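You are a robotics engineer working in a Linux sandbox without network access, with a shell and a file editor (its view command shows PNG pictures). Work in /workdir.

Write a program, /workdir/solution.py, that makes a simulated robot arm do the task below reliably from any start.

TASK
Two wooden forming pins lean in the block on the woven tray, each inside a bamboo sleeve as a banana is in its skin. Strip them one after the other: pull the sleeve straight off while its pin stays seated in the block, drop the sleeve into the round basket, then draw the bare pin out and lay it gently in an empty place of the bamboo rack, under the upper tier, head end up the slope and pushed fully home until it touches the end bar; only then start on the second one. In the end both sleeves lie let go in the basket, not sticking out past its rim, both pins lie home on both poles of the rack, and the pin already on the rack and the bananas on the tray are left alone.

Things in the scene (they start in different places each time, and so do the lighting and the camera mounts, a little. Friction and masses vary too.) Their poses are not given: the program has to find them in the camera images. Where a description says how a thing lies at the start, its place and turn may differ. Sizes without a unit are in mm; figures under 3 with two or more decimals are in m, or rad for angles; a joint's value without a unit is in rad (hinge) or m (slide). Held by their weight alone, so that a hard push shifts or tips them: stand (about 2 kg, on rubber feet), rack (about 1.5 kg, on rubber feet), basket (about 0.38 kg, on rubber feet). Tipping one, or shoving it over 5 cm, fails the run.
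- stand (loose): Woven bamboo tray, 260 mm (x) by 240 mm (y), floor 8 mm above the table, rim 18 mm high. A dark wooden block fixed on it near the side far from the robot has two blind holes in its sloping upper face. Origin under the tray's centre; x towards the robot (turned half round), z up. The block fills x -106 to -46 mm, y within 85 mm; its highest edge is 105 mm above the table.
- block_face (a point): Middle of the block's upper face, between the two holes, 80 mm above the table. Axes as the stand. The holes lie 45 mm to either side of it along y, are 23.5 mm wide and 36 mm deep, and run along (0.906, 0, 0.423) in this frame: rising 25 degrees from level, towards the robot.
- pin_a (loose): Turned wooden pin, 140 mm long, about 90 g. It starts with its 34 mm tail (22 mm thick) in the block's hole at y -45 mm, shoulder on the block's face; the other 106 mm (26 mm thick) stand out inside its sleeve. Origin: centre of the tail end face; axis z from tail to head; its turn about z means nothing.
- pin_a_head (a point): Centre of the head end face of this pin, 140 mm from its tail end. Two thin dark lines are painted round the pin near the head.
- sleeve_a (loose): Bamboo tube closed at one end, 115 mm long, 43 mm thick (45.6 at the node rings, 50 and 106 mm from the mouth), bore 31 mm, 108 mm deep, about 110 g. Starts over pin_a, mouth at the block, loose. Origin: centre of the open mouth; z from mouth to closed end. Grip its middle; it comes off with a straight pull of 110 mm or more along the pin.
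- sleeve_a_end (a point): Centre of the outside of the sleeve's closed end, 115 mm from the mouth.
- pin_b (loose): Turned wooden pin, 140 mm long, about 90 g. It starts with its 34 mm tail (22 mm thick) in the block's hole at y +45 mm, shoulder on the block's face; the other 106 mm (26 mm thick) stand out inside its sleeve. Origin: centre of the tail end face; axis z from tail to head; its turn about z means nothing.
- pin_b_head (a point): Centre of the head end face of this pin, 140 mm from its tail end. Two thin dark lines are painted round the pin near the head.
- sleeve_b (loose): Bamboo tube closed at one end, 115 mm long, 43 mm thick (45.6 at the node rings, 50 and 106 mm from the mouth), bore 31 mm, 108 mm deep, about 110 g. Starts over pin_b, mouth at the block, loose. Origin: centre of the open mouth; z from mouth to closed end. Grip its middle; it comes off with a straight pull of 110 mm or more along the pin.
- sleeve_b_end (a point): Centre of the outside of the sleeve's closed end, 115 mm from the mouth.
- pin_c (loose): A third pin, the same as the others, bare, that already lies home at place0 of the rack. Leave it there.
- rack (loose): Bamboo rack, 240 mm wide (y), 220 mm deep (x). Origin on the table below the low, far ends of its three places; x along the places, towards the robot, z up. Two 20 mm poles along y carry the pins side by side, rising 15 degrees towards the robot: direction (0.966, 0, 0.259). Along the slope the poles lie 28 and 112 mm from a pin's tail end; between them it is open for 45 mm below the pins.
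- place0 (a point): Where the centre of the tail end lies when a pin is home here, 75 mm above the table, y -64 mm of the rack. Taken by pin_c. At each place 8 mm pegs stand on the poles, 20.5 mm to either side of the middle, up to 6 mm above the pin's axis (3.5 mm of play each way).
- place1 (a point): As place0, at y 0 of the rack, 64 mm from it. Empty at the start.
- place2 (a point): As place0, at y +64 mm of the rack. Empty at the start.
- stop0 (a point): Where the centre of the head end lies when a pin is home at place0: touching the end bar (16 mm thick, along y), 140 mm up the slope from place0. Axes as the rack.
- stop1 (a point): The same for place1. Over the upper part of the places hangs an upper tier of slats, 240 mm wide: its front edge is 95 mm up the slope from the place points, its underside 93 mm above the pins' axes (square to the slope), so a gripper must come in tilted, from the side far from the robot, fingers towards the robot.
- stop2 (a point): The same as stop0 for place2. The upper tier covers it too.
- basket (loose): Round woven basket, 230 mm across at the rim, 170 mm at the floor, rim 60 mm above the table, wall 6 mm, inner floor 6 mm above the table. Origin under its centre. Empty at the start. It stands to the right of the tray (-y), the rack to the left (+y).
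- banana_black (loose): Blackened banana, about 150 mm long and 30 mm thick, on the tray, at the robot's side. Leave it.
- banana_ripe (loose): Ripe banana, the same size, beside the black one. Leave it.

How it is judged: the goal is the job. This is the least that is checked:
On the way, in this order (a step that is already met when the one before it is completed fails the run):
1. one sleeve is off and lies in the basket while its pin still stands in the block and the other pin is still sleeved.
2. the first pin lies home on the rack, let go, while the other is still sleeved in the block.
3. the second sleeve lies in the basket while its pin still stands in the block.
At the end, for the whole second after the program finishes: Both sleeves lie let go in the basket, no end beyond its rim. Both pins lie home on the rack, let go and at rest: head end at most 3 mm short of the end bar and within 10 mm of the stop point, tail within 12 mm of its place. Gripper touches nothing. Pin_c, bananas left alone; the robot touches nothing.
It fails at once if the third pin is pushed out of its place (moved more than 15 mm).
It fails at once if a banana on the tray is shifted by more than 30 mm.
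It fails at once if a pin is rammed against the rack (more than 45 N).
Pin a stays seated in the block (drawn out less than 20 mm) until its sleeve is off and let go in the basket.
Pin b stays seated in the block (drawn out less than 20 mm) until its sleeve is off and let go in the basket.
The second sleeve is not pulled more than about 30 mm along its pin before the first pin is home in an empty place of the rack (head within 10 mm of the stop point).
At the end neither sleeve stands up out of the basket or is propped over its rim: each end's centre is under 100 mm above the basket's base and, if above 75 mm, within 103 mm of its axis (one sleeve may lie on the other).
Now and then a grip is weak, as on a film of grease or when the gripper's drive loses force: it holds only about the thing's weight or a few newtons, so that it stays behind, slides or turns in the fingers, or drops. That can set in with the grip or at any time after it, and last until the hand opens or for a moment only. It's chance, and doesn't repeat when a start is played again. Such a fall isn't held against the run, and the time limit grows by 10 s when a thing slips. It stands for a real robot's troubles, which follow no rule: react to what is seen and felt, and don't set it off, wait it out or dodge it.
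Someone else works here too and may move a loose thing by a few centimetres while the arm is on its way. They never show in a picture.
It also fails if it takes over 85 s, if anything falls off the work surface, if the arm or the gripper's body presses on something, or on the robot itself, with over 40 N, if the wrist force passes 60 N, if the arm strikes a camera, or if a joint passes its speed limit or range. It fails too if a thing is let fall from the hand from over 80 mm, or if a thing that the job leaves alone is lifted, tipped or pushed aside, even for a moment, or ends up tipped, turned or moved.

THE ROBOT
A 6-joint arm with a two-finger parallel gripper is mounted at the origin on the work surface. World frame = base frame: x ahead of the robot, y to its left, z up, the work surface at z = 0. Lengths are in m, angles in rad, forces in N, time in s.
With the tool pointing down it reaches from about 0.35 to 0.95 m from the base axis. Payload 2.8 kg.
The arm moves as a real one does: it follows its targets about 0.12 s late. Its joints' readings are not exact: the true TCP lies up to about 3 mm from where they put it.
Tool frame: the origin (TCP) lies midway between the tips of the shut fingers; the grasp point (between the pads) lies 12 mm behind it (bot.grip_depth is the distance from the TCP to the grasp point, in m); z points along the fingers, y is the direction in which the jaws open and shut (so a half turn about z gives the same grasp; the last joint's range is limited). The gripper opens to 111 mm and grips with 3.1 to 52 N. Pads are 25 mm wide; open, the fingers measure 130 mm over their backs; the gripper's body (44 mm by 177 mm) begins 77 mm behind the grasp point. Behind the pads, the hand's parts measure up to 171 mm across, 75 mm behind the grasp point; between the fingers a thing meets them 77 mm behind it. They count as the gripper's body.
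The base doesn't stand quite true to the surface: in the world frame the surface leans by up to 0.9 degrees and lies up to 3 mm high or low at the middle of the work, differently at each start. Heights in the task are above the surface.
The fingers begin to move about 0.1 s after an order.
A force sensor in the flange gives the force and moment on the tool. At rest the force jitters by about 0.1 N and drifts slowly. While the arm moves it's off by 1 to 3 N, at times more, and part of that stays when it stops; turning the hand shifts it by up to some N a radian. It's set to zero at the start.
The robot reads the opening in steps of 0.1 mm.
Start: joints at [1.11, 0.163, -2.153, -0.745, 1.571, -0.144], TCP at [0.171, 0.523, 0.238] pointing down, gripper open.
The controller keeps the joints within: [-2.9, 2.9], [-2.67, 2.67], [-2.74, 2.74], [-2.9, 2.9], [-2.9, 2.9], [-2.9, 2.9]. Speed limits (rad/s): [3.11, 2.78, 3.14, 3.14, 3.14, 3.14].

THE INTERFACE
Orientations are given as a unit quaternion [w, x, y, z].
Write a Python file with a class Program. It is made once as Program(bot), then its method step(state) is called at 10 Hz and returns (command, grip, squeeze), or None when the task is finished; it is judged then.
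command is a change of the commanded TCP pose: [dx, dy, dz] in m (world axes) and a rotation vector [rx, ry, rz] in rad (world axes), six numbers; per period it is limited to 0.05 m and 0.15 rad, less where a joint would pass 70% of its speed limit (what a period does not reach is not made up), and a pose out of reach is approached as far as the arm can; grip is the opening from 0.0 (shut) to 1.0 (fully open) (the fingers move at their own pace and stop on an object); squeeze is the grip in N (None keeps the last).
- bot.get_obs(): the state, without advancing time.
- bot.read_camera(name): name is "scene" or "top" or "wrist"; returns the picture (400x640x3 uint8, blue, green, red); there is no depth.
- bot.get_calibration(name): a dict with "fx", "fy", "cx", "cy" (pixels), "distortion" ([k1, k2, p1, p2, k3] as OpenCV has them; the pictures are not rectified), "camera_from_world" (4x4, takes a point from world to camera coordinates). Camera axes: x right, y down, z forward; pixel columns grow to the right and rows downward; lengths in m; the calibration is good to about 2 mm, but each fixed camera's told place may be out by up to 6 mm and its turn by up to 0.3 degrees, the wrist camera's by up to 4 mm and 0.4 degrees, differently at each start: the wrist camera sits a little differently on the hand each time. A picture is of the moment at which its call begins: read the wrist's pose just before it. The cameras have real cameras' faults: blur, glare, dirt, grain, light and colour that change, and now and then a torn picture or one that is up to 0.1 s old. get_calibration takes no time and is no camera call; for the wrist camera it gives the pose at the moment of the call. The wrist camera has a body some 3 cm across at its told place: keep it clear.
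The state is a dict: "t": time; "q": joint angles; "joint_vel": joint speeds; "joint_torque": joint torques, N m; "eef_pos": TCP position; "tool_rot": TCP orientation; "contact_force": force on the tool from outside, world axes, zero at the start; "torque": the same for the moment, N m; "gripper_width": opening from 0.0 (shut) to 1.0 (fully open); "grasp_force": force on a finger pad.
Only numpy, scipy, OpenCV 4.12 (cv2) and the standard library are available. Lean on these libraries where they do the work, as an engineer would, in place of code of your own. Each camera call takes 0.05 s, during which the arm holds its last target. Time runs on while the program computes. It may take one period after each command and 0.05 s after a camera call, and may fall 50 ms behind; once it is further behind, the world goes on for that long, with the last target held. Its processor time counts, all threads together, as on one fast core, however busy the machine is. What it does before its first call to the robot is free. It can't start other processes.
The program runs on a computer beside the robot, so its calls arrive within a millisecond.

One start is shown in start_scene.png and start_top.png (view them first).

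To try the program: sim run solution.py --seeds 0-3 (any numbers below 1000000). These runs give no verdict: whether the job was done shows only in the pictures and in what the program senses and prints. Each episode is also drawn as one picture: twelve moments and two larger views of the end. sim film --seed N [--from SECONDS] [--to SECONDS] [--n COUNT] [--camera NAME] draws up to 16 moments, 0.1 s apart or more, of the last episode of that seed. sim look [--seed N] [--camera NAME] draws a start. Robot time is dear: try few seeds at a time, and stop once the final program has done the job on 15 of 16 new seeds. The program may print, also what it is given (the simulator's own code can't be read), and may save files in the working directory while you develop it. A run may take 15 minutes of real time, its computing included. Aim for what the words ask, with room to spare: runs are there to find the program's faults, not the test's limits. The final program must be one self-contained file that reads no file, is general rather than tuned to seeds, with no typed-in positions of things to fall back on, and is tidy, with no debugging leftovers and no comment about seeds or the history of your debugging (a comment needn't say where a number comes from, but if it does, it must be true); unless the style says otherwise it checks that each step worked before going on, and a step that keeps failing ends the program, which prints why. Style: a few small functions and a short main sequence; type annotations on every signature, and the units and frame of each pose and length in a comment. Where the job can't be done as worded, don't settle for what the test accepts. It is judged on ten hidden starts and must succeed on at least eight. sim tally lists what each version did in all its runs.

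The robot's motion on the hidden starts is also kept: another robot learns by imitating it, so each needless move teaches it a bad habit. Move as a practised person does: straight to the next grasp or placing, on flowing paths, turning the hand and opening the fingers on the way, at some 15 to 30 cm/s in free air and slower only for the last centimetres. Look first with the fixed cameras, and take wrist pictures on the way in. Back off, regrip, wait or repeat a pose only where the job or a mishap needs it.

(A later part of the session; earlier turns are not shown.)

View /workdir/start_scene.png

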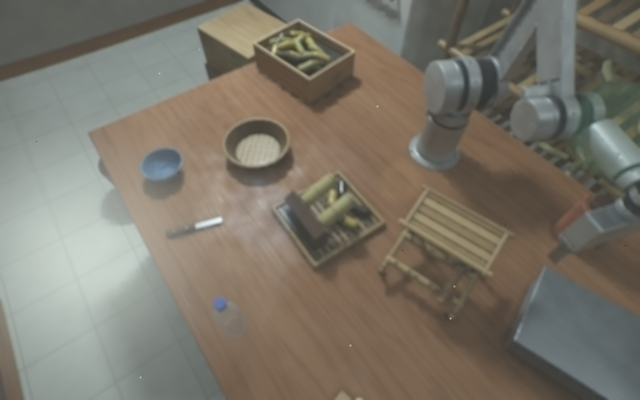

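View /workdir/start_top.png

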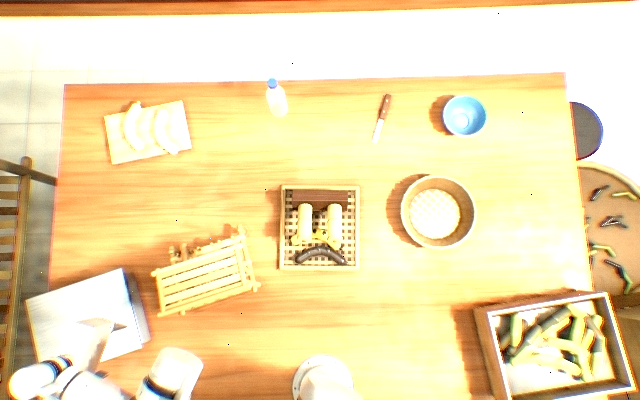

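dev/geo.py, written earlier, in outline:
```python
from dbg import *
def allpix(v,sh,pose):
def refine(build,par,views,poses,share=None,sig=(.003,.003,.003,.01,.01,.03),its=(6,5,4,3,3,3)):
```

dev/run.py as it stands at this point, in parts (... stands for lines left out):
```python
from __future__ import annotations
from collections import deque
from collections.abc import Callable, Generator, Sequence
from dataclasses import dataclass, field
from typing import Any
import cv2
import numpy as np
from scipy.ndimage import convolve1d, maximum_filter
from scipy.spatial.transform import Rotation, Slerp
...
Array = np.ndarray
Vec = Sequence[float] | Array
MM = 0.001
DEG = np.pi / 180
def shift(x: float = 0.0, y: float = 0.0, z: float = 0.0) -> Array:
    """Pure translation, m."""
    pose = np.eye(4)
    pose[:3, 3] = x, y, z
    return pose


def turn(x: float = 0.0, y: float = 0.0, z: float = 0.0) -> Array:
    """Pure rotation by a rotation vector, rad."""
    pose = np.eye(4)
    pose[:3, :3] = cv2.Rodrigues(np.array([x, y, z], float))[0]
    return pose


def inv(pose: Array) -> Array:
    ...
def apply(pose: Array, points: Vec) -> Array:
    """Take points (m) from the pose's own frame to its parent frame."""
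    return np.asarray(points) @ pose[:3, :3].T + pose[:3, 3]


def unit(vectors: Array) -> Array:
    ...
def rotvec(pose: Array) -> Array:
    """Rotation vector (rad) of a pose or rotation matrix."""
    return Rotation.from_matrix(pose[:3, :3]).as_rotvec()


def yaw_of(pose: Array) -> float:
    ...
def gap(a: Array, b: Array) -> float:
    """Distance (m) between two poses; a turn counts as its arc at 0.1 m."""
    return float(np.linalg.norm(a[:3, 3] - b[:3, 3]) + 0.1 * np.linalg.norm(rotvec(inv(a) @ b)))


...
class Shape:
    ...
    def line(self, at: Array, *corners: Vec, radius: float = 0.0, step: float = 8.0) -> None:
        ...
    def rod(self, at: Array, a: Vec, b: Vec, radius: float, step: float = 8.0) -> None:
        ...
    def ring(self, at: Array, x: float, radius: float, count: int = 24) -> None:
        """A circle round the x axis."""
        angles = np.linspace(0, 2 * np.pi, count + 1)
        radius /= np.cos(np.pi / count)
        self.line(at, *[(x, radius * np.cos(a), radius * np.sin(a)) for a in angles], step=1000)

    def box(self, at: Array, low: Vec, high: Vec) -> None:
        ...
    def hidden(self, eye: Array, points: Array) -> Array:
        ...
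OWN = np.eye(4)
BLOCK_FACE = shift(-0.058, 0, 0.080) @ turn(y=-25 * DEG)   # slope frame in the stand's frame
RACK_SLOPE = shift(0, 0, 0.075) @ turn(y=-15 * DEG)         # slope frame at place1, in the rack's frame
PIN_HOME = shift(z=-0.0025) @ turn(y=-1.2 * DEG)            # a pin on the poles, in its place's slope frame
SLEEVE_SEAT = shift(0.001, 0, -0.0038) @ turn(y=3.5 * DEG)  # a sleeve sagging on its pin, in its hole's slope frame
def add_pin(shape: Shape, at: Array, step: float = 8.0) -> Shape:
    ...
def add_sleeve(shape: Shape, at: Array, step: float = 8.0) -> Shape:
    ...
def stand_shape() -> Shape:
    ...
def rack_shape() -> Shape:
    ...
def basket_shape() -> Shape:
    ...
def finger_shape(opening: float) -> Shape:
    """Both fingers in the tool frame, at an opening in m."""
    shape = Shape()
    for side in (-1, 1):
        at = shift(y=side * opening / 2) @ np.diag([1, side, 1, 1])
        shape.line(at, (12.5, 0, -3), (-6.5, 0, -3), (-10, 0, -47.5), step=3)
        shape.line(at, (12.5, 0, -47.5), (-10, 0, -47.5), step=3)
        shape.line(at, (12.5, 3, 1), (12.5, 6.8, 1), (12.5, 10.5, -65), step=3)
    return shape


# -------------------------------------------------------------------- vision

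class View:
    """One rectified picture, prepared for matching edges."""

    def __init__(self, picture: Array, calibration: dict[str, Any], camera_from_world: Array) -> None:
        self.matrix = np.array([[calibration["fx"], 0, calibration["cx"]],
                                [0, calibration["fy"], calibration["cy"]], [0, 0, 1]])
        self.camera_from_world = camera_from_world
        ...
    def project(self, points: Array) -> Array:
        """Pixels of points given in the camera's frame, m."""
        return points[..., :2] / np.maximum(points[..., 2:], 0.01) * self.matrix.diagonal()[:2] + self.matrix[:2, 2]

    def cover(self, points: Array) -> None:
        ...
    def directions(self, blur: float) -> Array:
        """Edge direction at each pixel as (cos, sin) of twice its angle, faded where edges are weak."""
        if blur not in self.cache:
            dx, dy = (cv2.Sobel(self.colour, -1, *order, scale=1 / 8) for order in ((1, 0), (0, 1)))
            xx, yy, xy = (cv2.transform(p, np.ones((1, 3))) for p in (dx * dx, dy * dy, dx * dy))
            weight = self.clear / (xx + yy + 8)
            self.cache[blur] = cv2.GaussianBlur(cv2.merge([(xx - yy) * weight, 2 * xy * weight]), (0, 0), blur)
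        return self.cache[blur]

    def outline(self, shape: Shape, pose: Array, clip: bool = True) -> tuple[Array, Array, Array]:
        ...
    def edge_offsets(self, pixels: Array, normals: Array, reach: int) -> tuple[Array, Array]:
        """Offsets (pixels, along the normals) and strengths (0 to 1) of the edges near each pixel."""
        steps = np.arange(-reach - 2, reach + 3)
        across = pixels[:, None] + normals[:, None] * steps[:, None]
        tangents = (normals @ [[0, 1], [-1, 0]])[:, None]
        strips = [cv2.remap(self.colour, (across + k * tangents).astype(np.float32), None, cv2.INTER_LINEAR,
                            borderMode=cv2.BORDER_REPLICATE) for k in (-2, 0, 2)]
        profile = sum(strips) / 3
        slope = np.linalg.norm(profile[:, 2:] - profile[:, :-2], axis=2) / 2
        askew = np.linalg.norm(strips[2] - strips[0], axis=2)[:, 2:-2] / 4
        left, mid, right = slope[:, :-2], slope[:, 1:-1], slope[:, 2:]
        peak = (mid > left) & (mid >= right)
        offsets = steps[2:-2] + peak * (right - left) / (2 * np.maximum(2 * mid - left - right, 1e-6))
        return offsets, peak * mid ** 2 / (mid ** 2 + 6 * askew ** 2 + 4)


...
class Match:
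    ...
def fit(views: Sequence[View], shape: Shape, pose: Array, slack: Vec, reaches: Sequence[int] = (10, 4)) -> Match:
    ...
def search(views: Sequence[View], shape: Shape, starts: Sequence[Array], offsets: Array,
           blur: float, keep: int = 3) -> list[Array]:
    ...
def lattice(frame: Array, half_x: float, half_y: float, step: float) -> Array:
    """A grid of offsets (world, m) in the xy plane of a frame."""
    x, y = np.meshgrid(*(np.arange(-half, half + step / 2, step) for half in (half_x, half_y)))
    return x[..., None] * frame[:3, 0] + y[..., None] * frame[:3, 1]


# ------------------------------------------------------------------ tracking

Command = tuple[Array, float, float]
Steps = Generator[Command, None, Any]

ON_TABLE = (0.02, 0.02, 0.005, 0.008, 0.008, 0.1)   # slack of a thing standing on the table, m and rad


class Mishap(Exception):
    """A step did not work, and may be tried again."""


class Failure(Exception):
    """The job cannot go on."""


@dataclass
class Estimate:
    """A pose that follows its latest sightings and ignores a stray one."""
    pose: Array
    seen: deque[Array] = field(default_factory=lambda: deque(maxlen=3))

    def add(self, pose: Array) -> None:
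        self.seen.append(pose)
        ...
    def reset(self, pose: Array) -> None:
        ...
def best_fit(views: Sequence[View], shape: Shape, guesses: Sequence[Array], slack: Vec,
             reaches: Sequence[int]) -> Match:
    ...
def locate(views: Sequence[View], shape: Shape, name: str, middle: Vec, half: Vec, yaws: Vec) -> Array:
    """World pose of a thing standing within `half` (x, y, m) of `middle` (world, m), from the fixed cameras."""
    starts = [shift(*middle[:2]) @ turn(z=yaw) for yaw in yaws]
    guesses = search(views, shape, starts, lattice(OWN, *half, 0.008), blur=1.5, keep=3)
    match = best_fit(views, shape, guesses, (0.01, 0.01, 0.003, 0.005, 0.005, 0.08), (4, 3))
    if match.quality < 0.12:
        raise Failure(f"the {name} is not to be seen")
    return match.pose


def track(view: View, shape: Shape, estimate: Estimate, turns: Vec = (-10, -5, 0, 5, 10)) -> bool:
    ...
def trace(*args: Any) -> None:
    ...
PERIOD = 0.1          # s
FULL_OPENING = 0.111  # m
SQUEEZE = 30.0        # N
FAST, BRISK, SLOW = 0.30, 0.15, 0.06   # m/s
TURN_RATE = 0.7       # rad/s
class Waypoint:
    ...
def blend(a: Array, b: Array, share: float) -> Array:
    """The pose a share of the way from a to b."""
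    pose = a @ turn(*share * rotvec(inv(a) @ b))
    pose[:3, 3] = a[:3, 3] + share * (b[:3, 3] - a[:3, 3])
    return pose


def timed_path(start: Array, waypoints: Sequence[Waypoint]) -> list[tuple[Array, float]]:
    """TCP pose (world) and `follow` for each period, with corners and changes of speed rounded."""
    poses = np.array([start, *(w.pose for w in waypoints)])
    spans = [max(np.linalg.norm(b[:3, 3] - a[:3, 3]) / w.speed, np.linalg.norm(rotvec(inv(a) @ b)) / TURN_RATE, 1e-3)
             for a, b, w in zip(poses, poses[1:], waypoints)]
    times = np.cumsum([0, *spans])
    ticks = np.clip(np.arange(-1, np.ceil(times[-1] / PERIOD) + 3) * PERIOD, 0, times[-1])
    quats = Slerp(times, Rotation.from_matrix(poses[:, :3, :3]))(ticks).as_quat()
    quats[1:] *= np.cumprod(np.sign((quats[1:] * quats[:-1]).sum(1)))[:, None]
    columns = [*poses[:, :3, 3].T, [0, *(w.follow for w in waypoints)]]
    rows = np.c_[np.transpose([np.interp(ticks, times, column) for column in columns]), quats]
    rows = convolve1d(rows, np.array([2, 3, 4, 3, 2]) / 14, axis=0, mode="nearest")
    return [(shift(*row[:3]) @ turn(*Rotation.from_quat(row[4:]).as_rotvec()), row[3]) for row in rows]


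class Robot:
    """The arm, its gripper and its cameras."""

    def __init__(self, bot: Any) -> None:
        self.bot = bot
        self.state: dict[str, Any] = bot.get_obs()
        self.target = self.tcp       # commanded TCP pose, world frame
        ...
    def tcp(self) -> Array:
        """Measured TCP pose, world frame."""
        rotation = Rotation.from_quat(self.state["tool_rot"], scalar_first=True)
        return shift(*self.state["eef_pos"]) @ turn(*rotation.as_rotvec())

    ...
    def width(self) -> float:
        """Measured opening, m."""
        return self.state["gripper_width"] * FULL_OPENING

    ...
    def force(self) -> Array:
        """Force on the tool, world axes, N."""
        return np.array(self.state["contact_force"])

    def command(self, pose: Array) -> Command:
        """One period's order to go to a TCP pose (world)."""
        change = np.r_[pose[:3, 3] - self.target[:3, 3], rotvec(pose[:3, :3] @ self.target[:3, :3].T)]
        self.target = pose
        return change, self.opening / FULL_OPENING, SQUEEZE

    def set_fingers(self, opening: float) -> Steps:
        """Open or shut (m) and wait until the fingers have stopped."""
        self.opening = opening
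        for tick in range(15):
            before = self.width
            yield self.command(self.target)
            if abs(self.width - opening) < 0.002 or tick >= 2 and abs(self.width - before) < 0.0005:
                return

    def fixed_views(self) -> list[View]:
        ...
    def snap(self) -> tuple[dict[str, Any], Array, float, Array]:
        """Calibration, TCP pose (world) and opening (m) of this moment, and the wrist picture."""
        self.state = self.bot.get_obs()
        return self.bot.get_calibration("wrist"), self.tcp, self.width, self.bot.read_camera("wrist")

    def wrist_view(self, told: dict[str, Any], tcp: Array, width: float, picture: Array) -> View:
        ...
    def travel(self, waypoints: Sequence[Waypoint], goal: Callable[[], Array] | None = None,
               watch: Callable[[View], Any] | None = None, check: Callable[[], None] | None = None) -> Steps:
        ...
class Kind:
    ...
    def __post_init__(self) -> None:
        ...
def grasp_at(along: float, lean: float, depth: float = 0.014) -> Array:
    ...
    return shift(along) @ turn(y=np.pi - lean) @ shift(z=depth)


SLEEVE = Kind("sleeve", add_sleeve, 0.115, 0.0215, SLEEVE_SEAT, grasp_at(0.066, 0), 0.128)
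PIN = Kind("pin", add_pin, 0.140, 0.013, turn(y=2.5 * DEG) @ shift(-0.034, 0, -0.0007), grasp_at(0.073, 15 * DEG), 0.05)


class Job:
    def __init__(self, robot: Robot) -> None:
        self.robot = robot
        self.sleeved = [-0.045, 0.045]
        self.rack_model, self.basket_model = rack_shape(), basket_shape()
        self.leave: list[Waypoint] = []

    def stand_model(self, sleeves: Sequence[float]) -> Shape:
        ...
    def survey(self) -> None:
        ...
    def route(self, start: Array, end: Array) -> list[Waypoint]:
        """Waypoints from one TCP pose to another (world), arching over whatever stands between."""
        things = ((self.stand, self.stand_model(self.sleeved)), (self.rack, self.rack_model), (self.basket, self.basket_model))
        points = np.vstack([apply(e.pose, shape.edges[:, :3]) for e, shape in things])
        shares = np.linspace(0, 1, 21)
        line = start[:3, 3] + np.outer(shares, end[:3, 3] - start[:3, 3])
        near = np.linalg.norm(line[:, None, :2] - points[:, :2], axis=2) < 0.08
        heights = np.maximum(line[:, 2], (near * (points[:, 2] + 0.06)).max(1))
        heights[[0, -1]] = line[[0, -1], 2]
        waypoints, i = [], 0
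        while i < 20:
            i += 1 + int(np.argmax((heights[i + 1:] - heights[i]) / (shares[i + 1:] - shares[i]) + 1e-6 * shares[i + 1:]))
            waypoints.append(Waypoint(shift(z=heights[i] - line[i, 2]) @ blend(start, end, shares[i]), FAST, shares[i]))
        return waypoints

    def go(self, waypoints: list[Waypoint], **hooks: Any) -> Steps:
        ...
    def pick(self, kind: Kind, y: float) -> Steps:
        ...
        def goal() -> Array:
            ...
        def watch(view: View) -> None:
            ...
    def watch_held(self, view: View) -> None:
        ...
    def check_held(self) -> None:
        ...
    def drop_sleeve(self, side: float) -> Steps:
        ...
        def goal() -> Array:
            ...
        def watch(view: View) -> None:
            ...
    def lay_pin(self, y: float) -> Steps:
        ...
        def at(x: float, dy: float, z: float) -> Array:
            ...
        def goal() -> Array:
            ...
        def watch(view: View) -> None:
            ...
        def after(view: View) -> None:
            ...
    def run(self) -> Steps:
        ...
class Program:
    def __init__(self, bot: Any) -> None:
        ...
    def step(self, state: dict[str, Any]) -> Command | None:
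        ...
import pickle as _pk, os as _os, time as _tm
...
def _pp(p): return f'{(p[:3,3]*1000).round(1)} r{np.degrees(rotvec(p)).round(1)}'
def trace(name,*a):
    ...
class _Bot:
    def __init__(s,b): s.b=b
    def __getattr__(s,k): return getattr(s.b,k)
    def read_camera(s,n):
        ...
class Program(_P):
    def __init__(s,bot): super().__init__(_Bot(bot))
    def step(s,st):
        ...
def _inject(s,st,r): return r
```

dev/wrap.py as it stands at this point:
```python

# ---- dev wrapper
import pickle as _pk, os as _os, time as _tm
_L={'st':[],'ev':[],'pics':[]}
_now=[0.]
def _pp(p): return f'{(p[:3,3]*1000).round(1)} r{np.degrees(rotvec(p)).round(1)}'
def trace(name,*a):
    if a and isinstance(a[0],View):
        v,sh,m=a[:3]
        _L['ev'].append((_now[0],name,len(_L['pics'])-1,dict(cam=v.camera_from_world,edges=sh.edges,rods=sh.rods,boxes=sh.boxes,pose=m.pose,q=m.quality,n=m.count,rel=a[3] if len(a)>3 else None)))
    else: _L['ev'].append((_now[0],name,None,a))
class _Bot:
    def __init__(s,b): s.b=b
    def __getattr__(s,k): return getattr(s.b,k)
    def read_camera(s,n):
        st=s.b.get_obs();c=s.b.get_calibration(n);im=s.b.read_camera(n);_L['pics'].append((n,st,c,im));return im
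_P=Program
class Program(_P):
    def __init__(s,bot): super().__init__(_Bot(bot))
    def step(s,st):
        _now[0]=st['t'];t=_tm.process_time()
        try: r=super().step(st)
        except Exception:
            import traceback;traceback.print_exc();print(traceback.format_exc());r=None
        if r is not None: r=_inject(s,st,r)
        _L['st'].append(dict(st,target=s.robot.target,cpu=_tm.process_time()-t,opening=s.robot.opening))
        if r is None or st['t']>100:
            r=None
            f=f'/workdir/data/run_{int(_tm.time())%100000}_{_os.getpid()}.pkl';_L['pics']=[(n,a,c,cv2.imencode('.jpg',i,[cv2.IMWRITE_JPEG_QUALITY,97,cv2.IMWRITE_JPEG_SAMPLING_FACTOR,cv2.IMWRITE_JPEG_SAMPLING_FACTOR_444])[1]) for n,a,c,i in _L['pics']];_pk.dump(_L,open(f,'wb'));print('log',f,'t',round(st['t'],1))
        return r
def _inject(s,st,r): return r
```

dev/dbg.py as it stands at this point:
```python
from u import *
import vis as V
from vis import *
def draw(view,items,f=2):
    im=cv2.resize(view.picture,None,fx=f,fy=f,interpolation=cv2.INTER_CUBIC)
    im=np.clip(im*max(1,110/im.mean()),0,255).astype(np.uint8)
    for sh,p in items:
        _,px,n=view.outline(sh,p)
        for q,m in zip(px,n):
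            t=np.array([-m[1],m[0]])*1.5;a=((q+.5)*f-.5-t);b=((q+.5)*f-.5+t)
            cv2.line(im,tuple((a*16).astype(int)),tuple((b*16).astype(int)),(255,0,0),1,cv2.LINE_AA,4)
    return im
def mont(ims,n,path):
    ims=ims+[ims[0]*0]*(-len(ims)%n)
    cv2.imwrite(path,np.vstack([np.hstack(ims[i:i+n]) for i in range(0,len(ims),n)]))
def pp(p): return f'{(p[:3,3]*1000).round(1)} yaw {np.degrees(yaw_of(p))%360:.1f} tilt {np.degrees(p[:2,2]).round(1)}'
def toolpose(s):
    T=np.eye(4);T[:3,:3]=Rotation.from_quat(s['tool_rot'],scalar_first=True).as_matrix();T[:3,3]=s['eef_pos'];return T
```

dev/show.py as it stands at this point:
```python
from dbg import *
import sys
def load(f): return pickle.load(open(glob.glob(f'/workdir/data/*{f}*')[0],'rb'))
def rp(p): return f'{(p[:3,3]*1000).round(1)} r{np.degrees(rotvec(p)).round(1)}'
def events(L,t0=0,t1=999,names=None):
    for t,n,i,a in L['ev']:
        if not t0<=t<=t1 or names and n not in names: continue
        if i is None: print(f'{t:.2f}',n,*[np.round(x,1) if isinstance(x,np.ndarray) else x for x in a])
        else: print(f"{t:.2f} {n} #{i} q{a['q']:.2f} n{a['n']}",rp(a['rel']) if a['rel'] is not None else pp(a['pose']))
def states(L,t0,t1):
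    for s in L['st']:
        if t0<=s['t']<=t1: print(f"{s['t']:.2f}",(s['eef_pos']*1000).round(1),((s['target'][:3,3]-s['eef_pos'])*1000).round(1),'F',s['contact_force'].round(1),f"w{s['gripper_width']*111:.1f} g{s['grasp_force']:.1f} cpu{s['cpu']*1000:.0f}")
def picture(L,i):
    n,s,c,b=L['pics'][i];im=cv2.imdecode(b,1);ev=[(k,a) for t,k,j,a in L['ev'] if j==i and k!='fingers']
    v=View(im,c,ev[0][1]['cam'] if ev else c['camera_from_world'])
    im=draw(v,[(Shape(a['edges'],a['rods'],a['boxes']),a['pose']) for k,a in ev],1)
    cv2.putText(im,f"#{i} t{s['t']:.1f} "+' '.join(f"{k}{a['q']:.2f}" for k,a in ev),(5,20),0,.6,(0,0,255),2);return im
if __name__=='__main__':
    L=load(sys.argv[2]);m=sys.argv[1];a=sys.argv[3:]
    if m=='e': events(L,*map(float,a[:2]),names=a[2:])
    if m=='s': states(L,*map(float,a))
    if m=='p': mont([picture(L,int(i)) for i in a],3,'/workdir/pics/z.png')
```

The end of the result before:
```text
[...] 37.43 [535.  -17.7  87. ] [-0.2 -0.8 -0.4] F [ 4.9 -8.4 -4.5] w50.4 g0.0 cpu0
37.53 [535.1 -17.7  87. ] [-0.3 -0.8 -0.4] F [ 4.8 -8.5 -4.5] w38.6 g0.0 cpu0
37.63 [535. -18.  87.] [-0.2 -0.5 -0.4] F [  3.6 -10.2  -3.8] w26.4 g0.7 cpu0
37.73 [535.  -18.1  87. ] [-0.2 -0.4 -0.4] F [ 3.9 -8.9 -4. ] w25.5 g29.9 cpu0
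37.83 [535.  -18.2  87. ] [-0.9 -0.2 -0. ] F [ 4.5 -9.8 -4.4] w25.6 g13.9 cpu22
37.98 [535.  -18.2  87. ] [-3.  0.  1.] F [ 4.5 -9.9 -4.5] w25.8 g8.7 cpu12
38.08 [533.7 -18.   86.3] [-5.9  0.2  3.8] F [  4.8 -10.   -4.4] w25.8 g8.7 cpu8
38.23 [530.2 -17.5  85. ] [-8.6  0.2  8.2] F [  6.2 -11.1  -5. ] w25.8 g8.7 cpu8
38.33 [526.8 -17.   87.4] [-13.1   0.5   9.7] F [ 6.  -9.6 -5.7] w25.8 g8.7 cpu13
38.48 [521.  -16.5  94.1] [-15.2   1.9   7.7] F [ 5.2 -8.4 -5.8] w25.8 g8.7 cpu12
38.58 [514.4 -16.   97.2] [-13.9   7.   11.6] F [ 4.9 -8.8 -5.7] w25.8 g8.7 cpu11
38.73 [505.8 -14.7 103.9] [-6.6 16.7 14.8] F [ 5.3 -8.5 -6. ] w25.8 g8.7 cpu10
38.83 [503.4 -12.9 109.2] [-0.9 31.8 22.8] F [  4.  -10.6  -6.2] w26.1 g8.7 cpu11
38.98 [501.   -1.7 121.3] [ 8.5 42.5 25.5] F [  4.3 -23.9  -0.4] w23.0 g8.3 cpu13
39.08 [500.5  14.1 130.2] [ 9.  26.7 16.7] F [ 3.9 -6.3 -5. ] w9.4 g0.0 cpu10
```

```bash
cd /workdir/dev; python3 show.py p r0 17 20 22 33 40 54 58 60 64 70 77 81
```

View /workdir/pics/z.png

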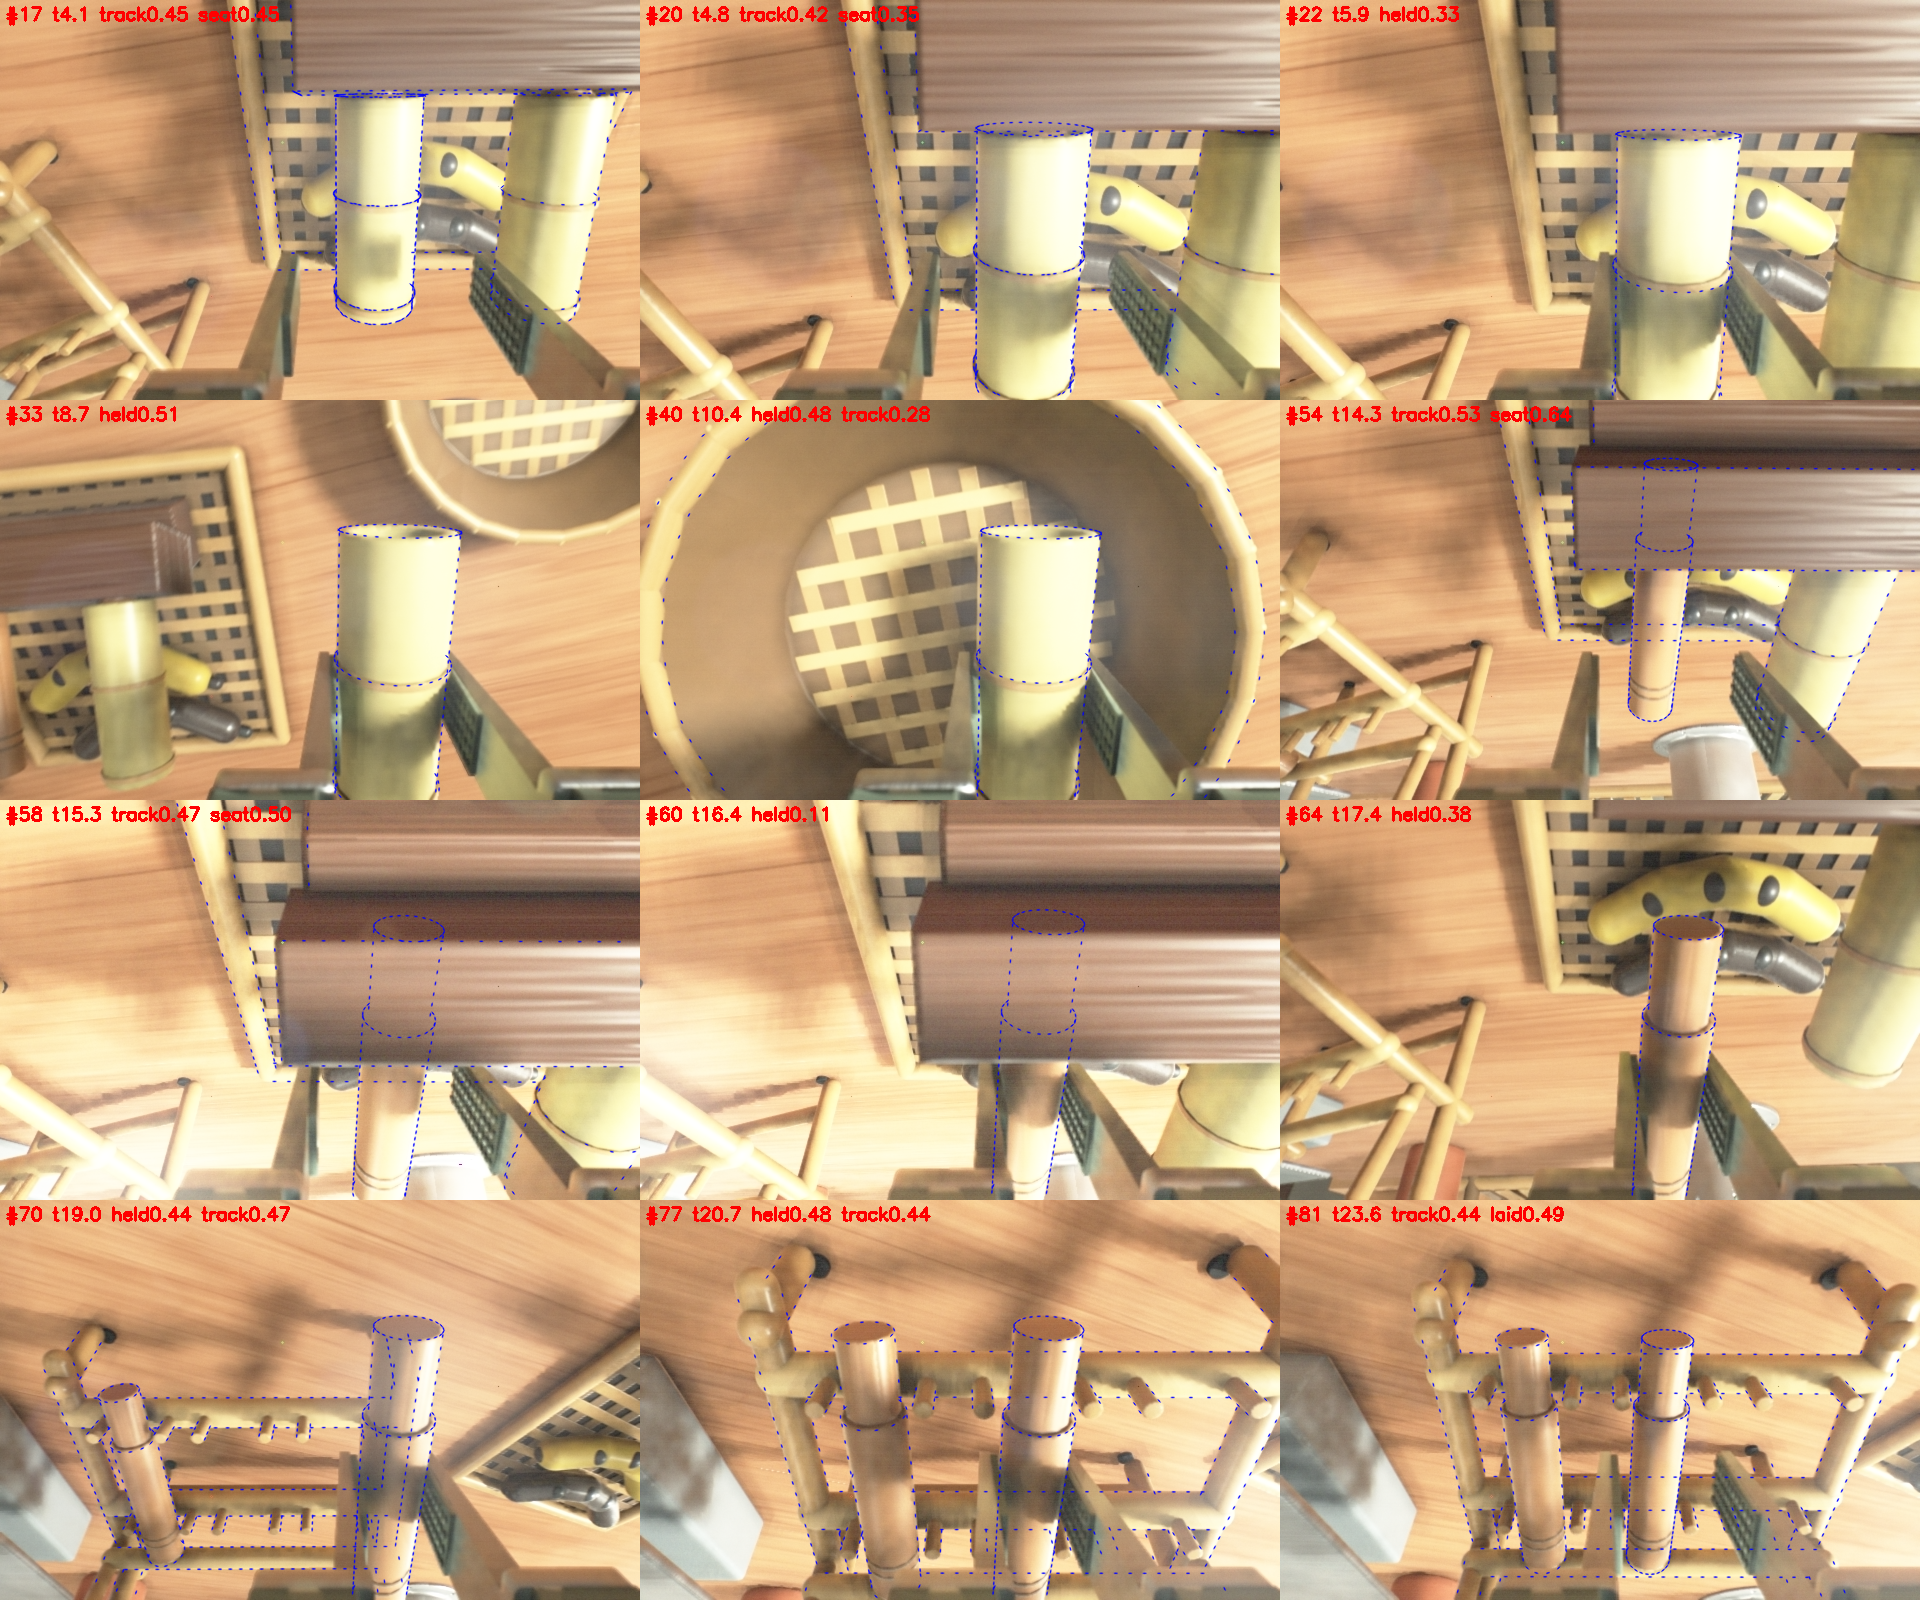

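```bash
cd /workdir/dev; cat > t5.py <<'E'
from geo import *
from show import load
L=load('r0')
def get(name,ids):
    vs=[];ps=[]
    for t,k,i,a in L['ev']:
        if k in name and i in ids:
            n,s,c,b=L['pics'][i];vs.append(View(cv2.imdecode(b,1),c,a['cam']));ps.append(a['pose'])
    return vs,ps
def pin(p,i):
    s=add_pin(Shape(),OWN,4)
    for k in 'ab':
        for d in(-1,1): s.ring(OWN,p[k]+d*p['w'],13.1,24)
    return s
vs,ps=get(['laid'],range(78,83))
for a,b in((118,124),(120,126),(122,128),(116,124),(124,130)): refine(pin,dict(a=a,b=b,w=.8),vs,ps,sig=(.001,.001,.001,1e-4,.01,.01))
def sl(p,i):
    s=Shape();s.rod(OWN,(0,0,0),(115,0,0),p['r'],4)
    for x,r in((0,p['r']),(50-p['w'],22.8),(50+p['w'],22.8),(106-p['w'],22.8),(106+p['w'],22.8),(115,p['r'])): s.ring(OWN,x,r,32)
    return s
vs,ps=get(['seat'],range(12,21))
for w in(1,2,3): refine(sl,dict(r=21.5,w=w),vs,ps,sig=(.001,.001,.001,1e-4,.01,.01))
E
OPENBLAS_NUM_THREADS=1 python3 t5.py
```

```text
q 0.42009336337299696 a=117.5(0.5), b=120.1(0.5), w=0.0(0.2)
q 0.42880776329902554 a=120.2(0.5), b=120.3(0.5), w=0.0(0.2)
q 0.4006925000846481 a=120.0(0.5), b=126.7(0.7), w=0.0(0.2)
q 0.41123061677421563 a=115.2(0.4), b=119.4(0.5), w=2.1(0.2)
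q 0.39749895484778625 a=120.4(0.5), b=127.6(0.8), w=0.0(0.2)
q 0.3976250385256359 r=21.8(0.1), w=0.0(0.1)
q 0.3972566008043041 r=21.8(0.1), w=0.0(0.1)
q 0.39777819435433803 r=21.8(0.1), w=0.0(0.1)
```

```bash
cd /workdir; cat > solution.py <<'E'
"""Strip two sleeved pins: each sleeve goes into the basket, each bare pin home on the rack.

Things are found by matching wire outlines of them to the edges in the pictures: first with the
fixed cameras, then with the wrist camera on every approach. The job is written as generators
that yield one command per period.

Poses are 4x4 matrices. Lengths are in m and angles in rad; only the outline builders take mm.
A pin or sleeve (a "rod") has its x axis along it, from the tail end or the mouth, and z upwards.
A "slope frame" has x up the slope of a hole or rack place, y across it and z square to it.
"""
from __future__ import annotations

from collections import deque
from collections.abc import Callable, Generator, Sequence
from dataclasses import dataclass, field
from itertools import product
from typing import Any

import cv2
import numpy as np
from scipy.ndimage import convolve1d, maximum_filter
from scipy.spatial.distance import cdist
from scipy.spatial.transform import Rotation, Slerp

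cv2.setNumThreads(1)

Array = np.ndarray
Vec = Sequence[float] | Array
Command = tuple[Array, float, float]
Steps = Generator[Command, None, Any]

MM = 0.001
DEG = np.pi / 180
PERIOD = 0.1                                        # s
FULL_OPENING = 0.111                                # m
SQUEEZE, TIGHT = 25.0, 50.0                         # N
FAST, CARRY, BRISK, SLOW = 0.30, 0.26, 0.16, 0.06   # m/s
TURN_RATE = 0.7                                     # rad/s
ATTEMPTS = 7                                        # for each sleeve and pin


class Mishap(Exception):
    """A step did not work and may be tried again."""


class Failure(Exception):
    """The job cannot go on."""


# ------------------------------------------------------------------ geometry

def shift(x: float = 0.0, y: float = 0.0, z: float = 0.0) -> Array:
    """Pure translation, m."""
    pose = np.eye(4)
    pose[:3, 3] = x, y, z
    return pose


def turn(x: float = 0.0, y: float = 0.0, z: float = 0.0) -> Array:
    """Pure rotation by a rotation vector, rad."""
    pose = np.eye(4)
    pose[:3, :3] = cv2.Rodrigues(np.array([x, y, z], float))[0]
    return pose


def inv(pose: Array) -> Array:
    return np.linalg.inv(pose)


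def apply(pose: Array, points: Any) -> Array:
    """Take points (m) from the pose's own frame to its parent frame."""
    return np.asarray(points) @ pose[:3, :3].T + pose[:3, 3]


def unit(vectors: Array) -> Array:
    return vectors / (np.linalg.norm(vectors, axis=-1, keepdims=True) + 1e-12)


def rotvec(pose: Array) -> Array:
    """Rotation vector (rad) of a pose or rotation matrix."""
    return Rotation.from_matrix(pose[:3, :3]).as_rotvec()


def wrap(angle: float) -> float:
    return (angle + np.pi) % (2 * np.pi) - np.pi


def heading(pose: Array) -> float:
    """Direction (rad) of the pose's x axis about the parent's z axis."""
    return float(np.arctan2(pose[1, 0], pose[0, 0]))


def bearing(pose: Array) -> float:
    """Direction (rad) in which a world pose lies from the robot's base."""
    return float(np.arctan2(pose[1, 3], pose[0, 3]))


def unrolled(pose: Array) -> Array:
    """The same position and x axis, with the y axis level."""
    return shift(*pose[:3, 3]) @ turn(z=heading(pose)) @ turn(y=-np.arcsin(np.clip(pose[2, 0], -1, 1)))


def gap(a: Array, b: Array) -> float:
    """Distance (m) between two poses; a turn counts as its arc at 0.1 m."""
    cosine = ((a[:3, :3] * b[:3, :3]).sum() - 1) / 2
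    return float(np.linalg.norm(a[:3, 3] - b[:3, 3]) + 0.1 * np.arccos(np.clip(cosine, -1, 1)))


def blend(a: Array, b: Array, share: float) -> Array:
    """The pose a share of the way from a to b."""
    pose = a @ turn(*share * rotvec(inv(a) @ b))
    pose[:3, 3] = a[:3, 3] + share * (b[:3, 3] - a[:3, 3])
    return pose


OWN = np.eye(4)
BLOCK_FACE = shift(-0.058, 0, 0.080) @ turn(y=-25 * DEG)   # slope frame between the holes, in the stand's frame
RACK_SLOPE = shift(0, 0, 0.075) @ turn(y=-15 * DEG)        # slope frame of place1, in the rack's frame
PIN_HOME = shift(z=-0.0025) @ turn(y=-1.2 * DEG)           # a pin on the poles, in its place's slope frame
HOLES = (-0.045, 0.045)                                    # y in the stand's frame, m
EMPTY_PLACES = (0.0, 0.064)                                # y in the rack's frame, m


# ------------------------------------------------------------------ outlines

@dataclass
class Shape:
    """Outline and solids of a thing in its own frame, m. The builders take mm in the frame `at`."""
    # rows: point, direction, signed radius (0 for a crease; a cylinder's outline lies that far aside)
    edges: Array = field(default_factory=lambda: np.zeros((0, 7)))
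    # rows: end, axis, length, radius
    cylinders: Array = field(default_factory=lambda: np.zeros((0, 8)))
    # pairs: box frame from own frame, half sizes
    boxes: list[tuple[Array, Array]] = field(default_factory=list)

    def line(self, at: Array, *corners: Vec, radius: float = 0.0, step: float = 8.0) -> None:
        for a, b in zip(np.array(corners[:-1], float), np.array(corners[1:], float)):
            count = max(1, round(np.linalg.norm(b - a) / step))
            points = a + np.outer((np.arange(count) + 0.5) / count, b - a)
            rest = np.tile([*at[:3, :3] @ unit(b - a), radius * MM], (count, 1))
            self.edges = np.vstack([self.edges, np.c_[apply(at, points * MM), rest]])

    def cylinder(self, at: Array, a: Vec, b: Vec, radius: float, step: float = 8.0) -> None:
        for side in (-1, 1):
            self.line(at, a, b, radius=side * radius, step=step)
        a, b = apply(at, np.array([a, b]) * MM)
        self.cylinders = np.vstack([self.cylinders, [*a, *unit(b - a), np.linalg.norm(b - a), radius * MM]])

    def ring(self, at: Array, x: float, radius: float, step: float) -> None:
        """A circle round the x axis."""
        angles = np.linspace(0, 2 * np.pi, round(2 * np.pi * radius / step), endpoint=False)
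        cos, sin, zero = np.cos(angles), np.sin(angles), 0 * angles
        points = apply(at, np.c_[x + zero, radius * cos, radius * sin] * MM)
        self.edges = np.vstack([self.edges, np.c_[points, np.c_[zero, -sin, cos] @ at[:3, :3].T, zero]])

    def box(self, at: Array, low: Vec, high: Vec) -> None:
        """A solid without edges of its own."""
        low, high = np.array(low) * MM, np.array(high) * MM
        self.boxes.append((inv(at @ shift(*(low + high) / 2)), (high - low) / 2))

    def hides(self, eye: Array, points: Array) -> Array:
        """Which points the solids hide from the eye (all in the shape's frame, m)."""
        rays = points - eye
        reach = 1 - 1.5 * MM / np.linalg.norm(rays, axis=1)
        axes, length, radius = self.cylinders[:, 3:6], self.cylinders[:, 6], self.cylinders[:, 7] * 0.95
        start = eye - self.cylinders[:, :3]
        along, rate = (start * axes).sum(1), rays @ axes.T + 1e-12
        a = (rays ** 2).sum(1)[:, None] - rate ** 2 + 1e-12
        b = rays @ start.T - rate * along
        root = np.sqrt(np.maximum(b * b - a * ((start ** 2).sum(1) - along ** 2 - radius ** 2), 0))
        caps = -along / rate, (length - along) / rate
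        enter = np.maximum((-b - root) / a, np.minimum(*caps))
        leave = np.minimum((-b + root) / a, np.maximum(*caps))
        hidden = (np.maximum(enter, 0) < np.minimum(leave, reach[:, None])).any(1)
        for frame, half in self.boxes:
            origin, rate = apply(frame, eye), rays @ frame[:3, :3].T + 1e-12
            faces = (0.3 * MM - half - origin) / rate, (half - 0.3 * MM - origin) / rate
            hidden |= np.minimum(*faces).max(1) < np.minimum(np.maximum(*faces).min(1), reach)
        return hidden


def add_pin(shape: Shape, at: Array, step: float = 8.0) -> Shape:
    shape.cylinder(at, (0, 0, 0), (34, 0, 0), 11, step)
    shape.cylinder(at, (34, 0, 0), (140, 0, 0), 13, step)
    for x, radius in ((0, 11), (34, 13), (120, 13), (127, 13), (140, 13)):
        shape.ring(at, x, radius, step)
    return shape


def add_sleeve(shape: Shape, at: Array, step: float = 8.0) -> Shape:
    shape.cylinder(at, (0, 0, 0), (115, 0, 0), 21.7, step)
    for x, radius in ((0, 21.7), (50, 22.8), (106, 22.8), (115, 21.7)):
        shape.ring(at, x, radius, step)
    return shape


def block_shape() -> Shape:
    shape = Shape()
    shape.box(BLOCK_FACE, (-40, -85, -28), (0, 85, 28))
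    shape.line(BLOCK_FACE, (0, -85, 28), (0, 85, 28), (-40, 85, 28), (-40, -85, 28), (0, -85, 28), step=5)
    shape.line(BLOCK_FACE, (0, -85, 28), (0, -85, -28), (0, 85, -28), (0, 85, 28))
    shape.box(OWN, (-106, -78, 8), (-55, 78, 42))
    shape.line(OWN, (-60, 78, 42), (-106, 78, 42), (-106, 78, 9), (-106, -78, 9), (-106, -78, 42), (-60, -78, 42))
    return shape


def stand_shape(contents: dict[float, Kind]) -> Shape:
    """The tray and block, with what is to be seen in each hole (keys: y, m)."""
    shape = block_shape()
    rim = [(130, 120, 11.5), (-130, 120, 11.5), (-130, -120, 11.5), (130, -120, 11.5)]
    for a, b in zip(rim, rim[1:] + rim[:1]):
        shape.cylinder(OWN, a, b, 7.5, step=12)
    for y, kind in contents.items():
        kind.add(shape, BLOCK_FACE @ shift(y=y) @ kind.seat)
    return shape


def rack_shape() -> Shape:
    shape = Shape()
    for x, z, half, radius in ((28, -23, 108, 10), (112, -23, 108, 10), (148, 0, 108, 8),
                               (101, 101, 120, 6.5), (215, 101, 120, 6.5)):   # poles, end bar, tier
        shape.cylinder(RACK_SLOPE, (x, -half, z), (x, half, z), radius)
    for y in (-108, 108):   # side rails and legs
        shape.cylinder(RACK_SLOPE, (-10, y, -23), (195, y, -23), 8)
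        shape.cylinder(RACK_SLOPE, (95, y, 100), (215, y, 100), 7)
        shape.cylinder(OWN, (8, y, 8), (8, y, 60), 7.5)
        shape.cylinder(OWN, (184, y, 8), (184, y, 225), 7.5, step=16)
        shape.cylinder(OWN, (145, y, 105), (147, y, 205), 6.5, step=16)
    for x, place, side in product((28, 112), (-64, 0, 64), (-20.5, 20.5)):   # pegs
        shape.cylinder(RACK_SLOPE, (x, place + side, -12), (x, place + side, 6), 4, step=6)
    shape.box(RACK_SLOPE, (101, -108, 96), (215, 108, 100))
    return add_pin(shape, RACK_SLOPE @ shift(y=-0.064) @ PIN_HOME)


def basket_shape() -> Shape:
    shape = Shape()
    rim = [(114 * np.cos(a), 114 * np.sin(a), 56) for a in np.linspace(0, 2 * np.pi, 41)]
    for a, b in zip(rim, rim[1:]):
        shape.cylinder(OWN, a, b, 4.5)
    return shape


def finger_shape(opening: float) -> Shape:
    """Both fingers in the tool frame, at an opening in m."""
    shape = Shape()
    for side, face in ((-1, -0.2), (1, 1.1)):
        at = shift(y=side * opening / 2) @ np.diag([1, side, 1, 1])
        shape.line(at, (12, face, 0), (-12, face, 0), (-12, face, -48), (12, face, -48), (12, face, 0), step=3)
        shape.line(at, (12.5, 3, 0.5), (12.5, 6.9, 0.5), (12.5, 10.8, -65), step=3)
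    return shape


def grasp_at(along: float, lean: float, depth: float) -> Array:
    """TCP in a rod's frame: `along` it and `depth` past its axis (m), fingers leaning (rad) to its far end."""
    return shift(along) @ turn(y=np.pi - lean) @ shift(z=depth)


@dataclass
class Kind:
    """What the sleeves, or the pins, have in common."""
    name: str
    add: Callable[..., Shape]
    length: float    # m
    radius: float    # m
    seat: Array      # its pose at the start, sagging, in its hole's slope frame
    engaged: float   # travel along its axis until it comes free, m
    pull: Array      # the TCP's straight move that draws it well clear, in the hole's slope frame, m
    along: float     # where it is gripped, near its centre of mass, m
    lean: float      # of the fingers, rad

    def __post_init__(self) -> None:
        self.shape = self.add(Shape(), OWN, 4.0)
        self.grasp = grasp_at(self.along, self.lean, 0.016)

    def axis(self, pose: Array) -> Array:
        """Points along its axis, in the pose's parent frame, m."""
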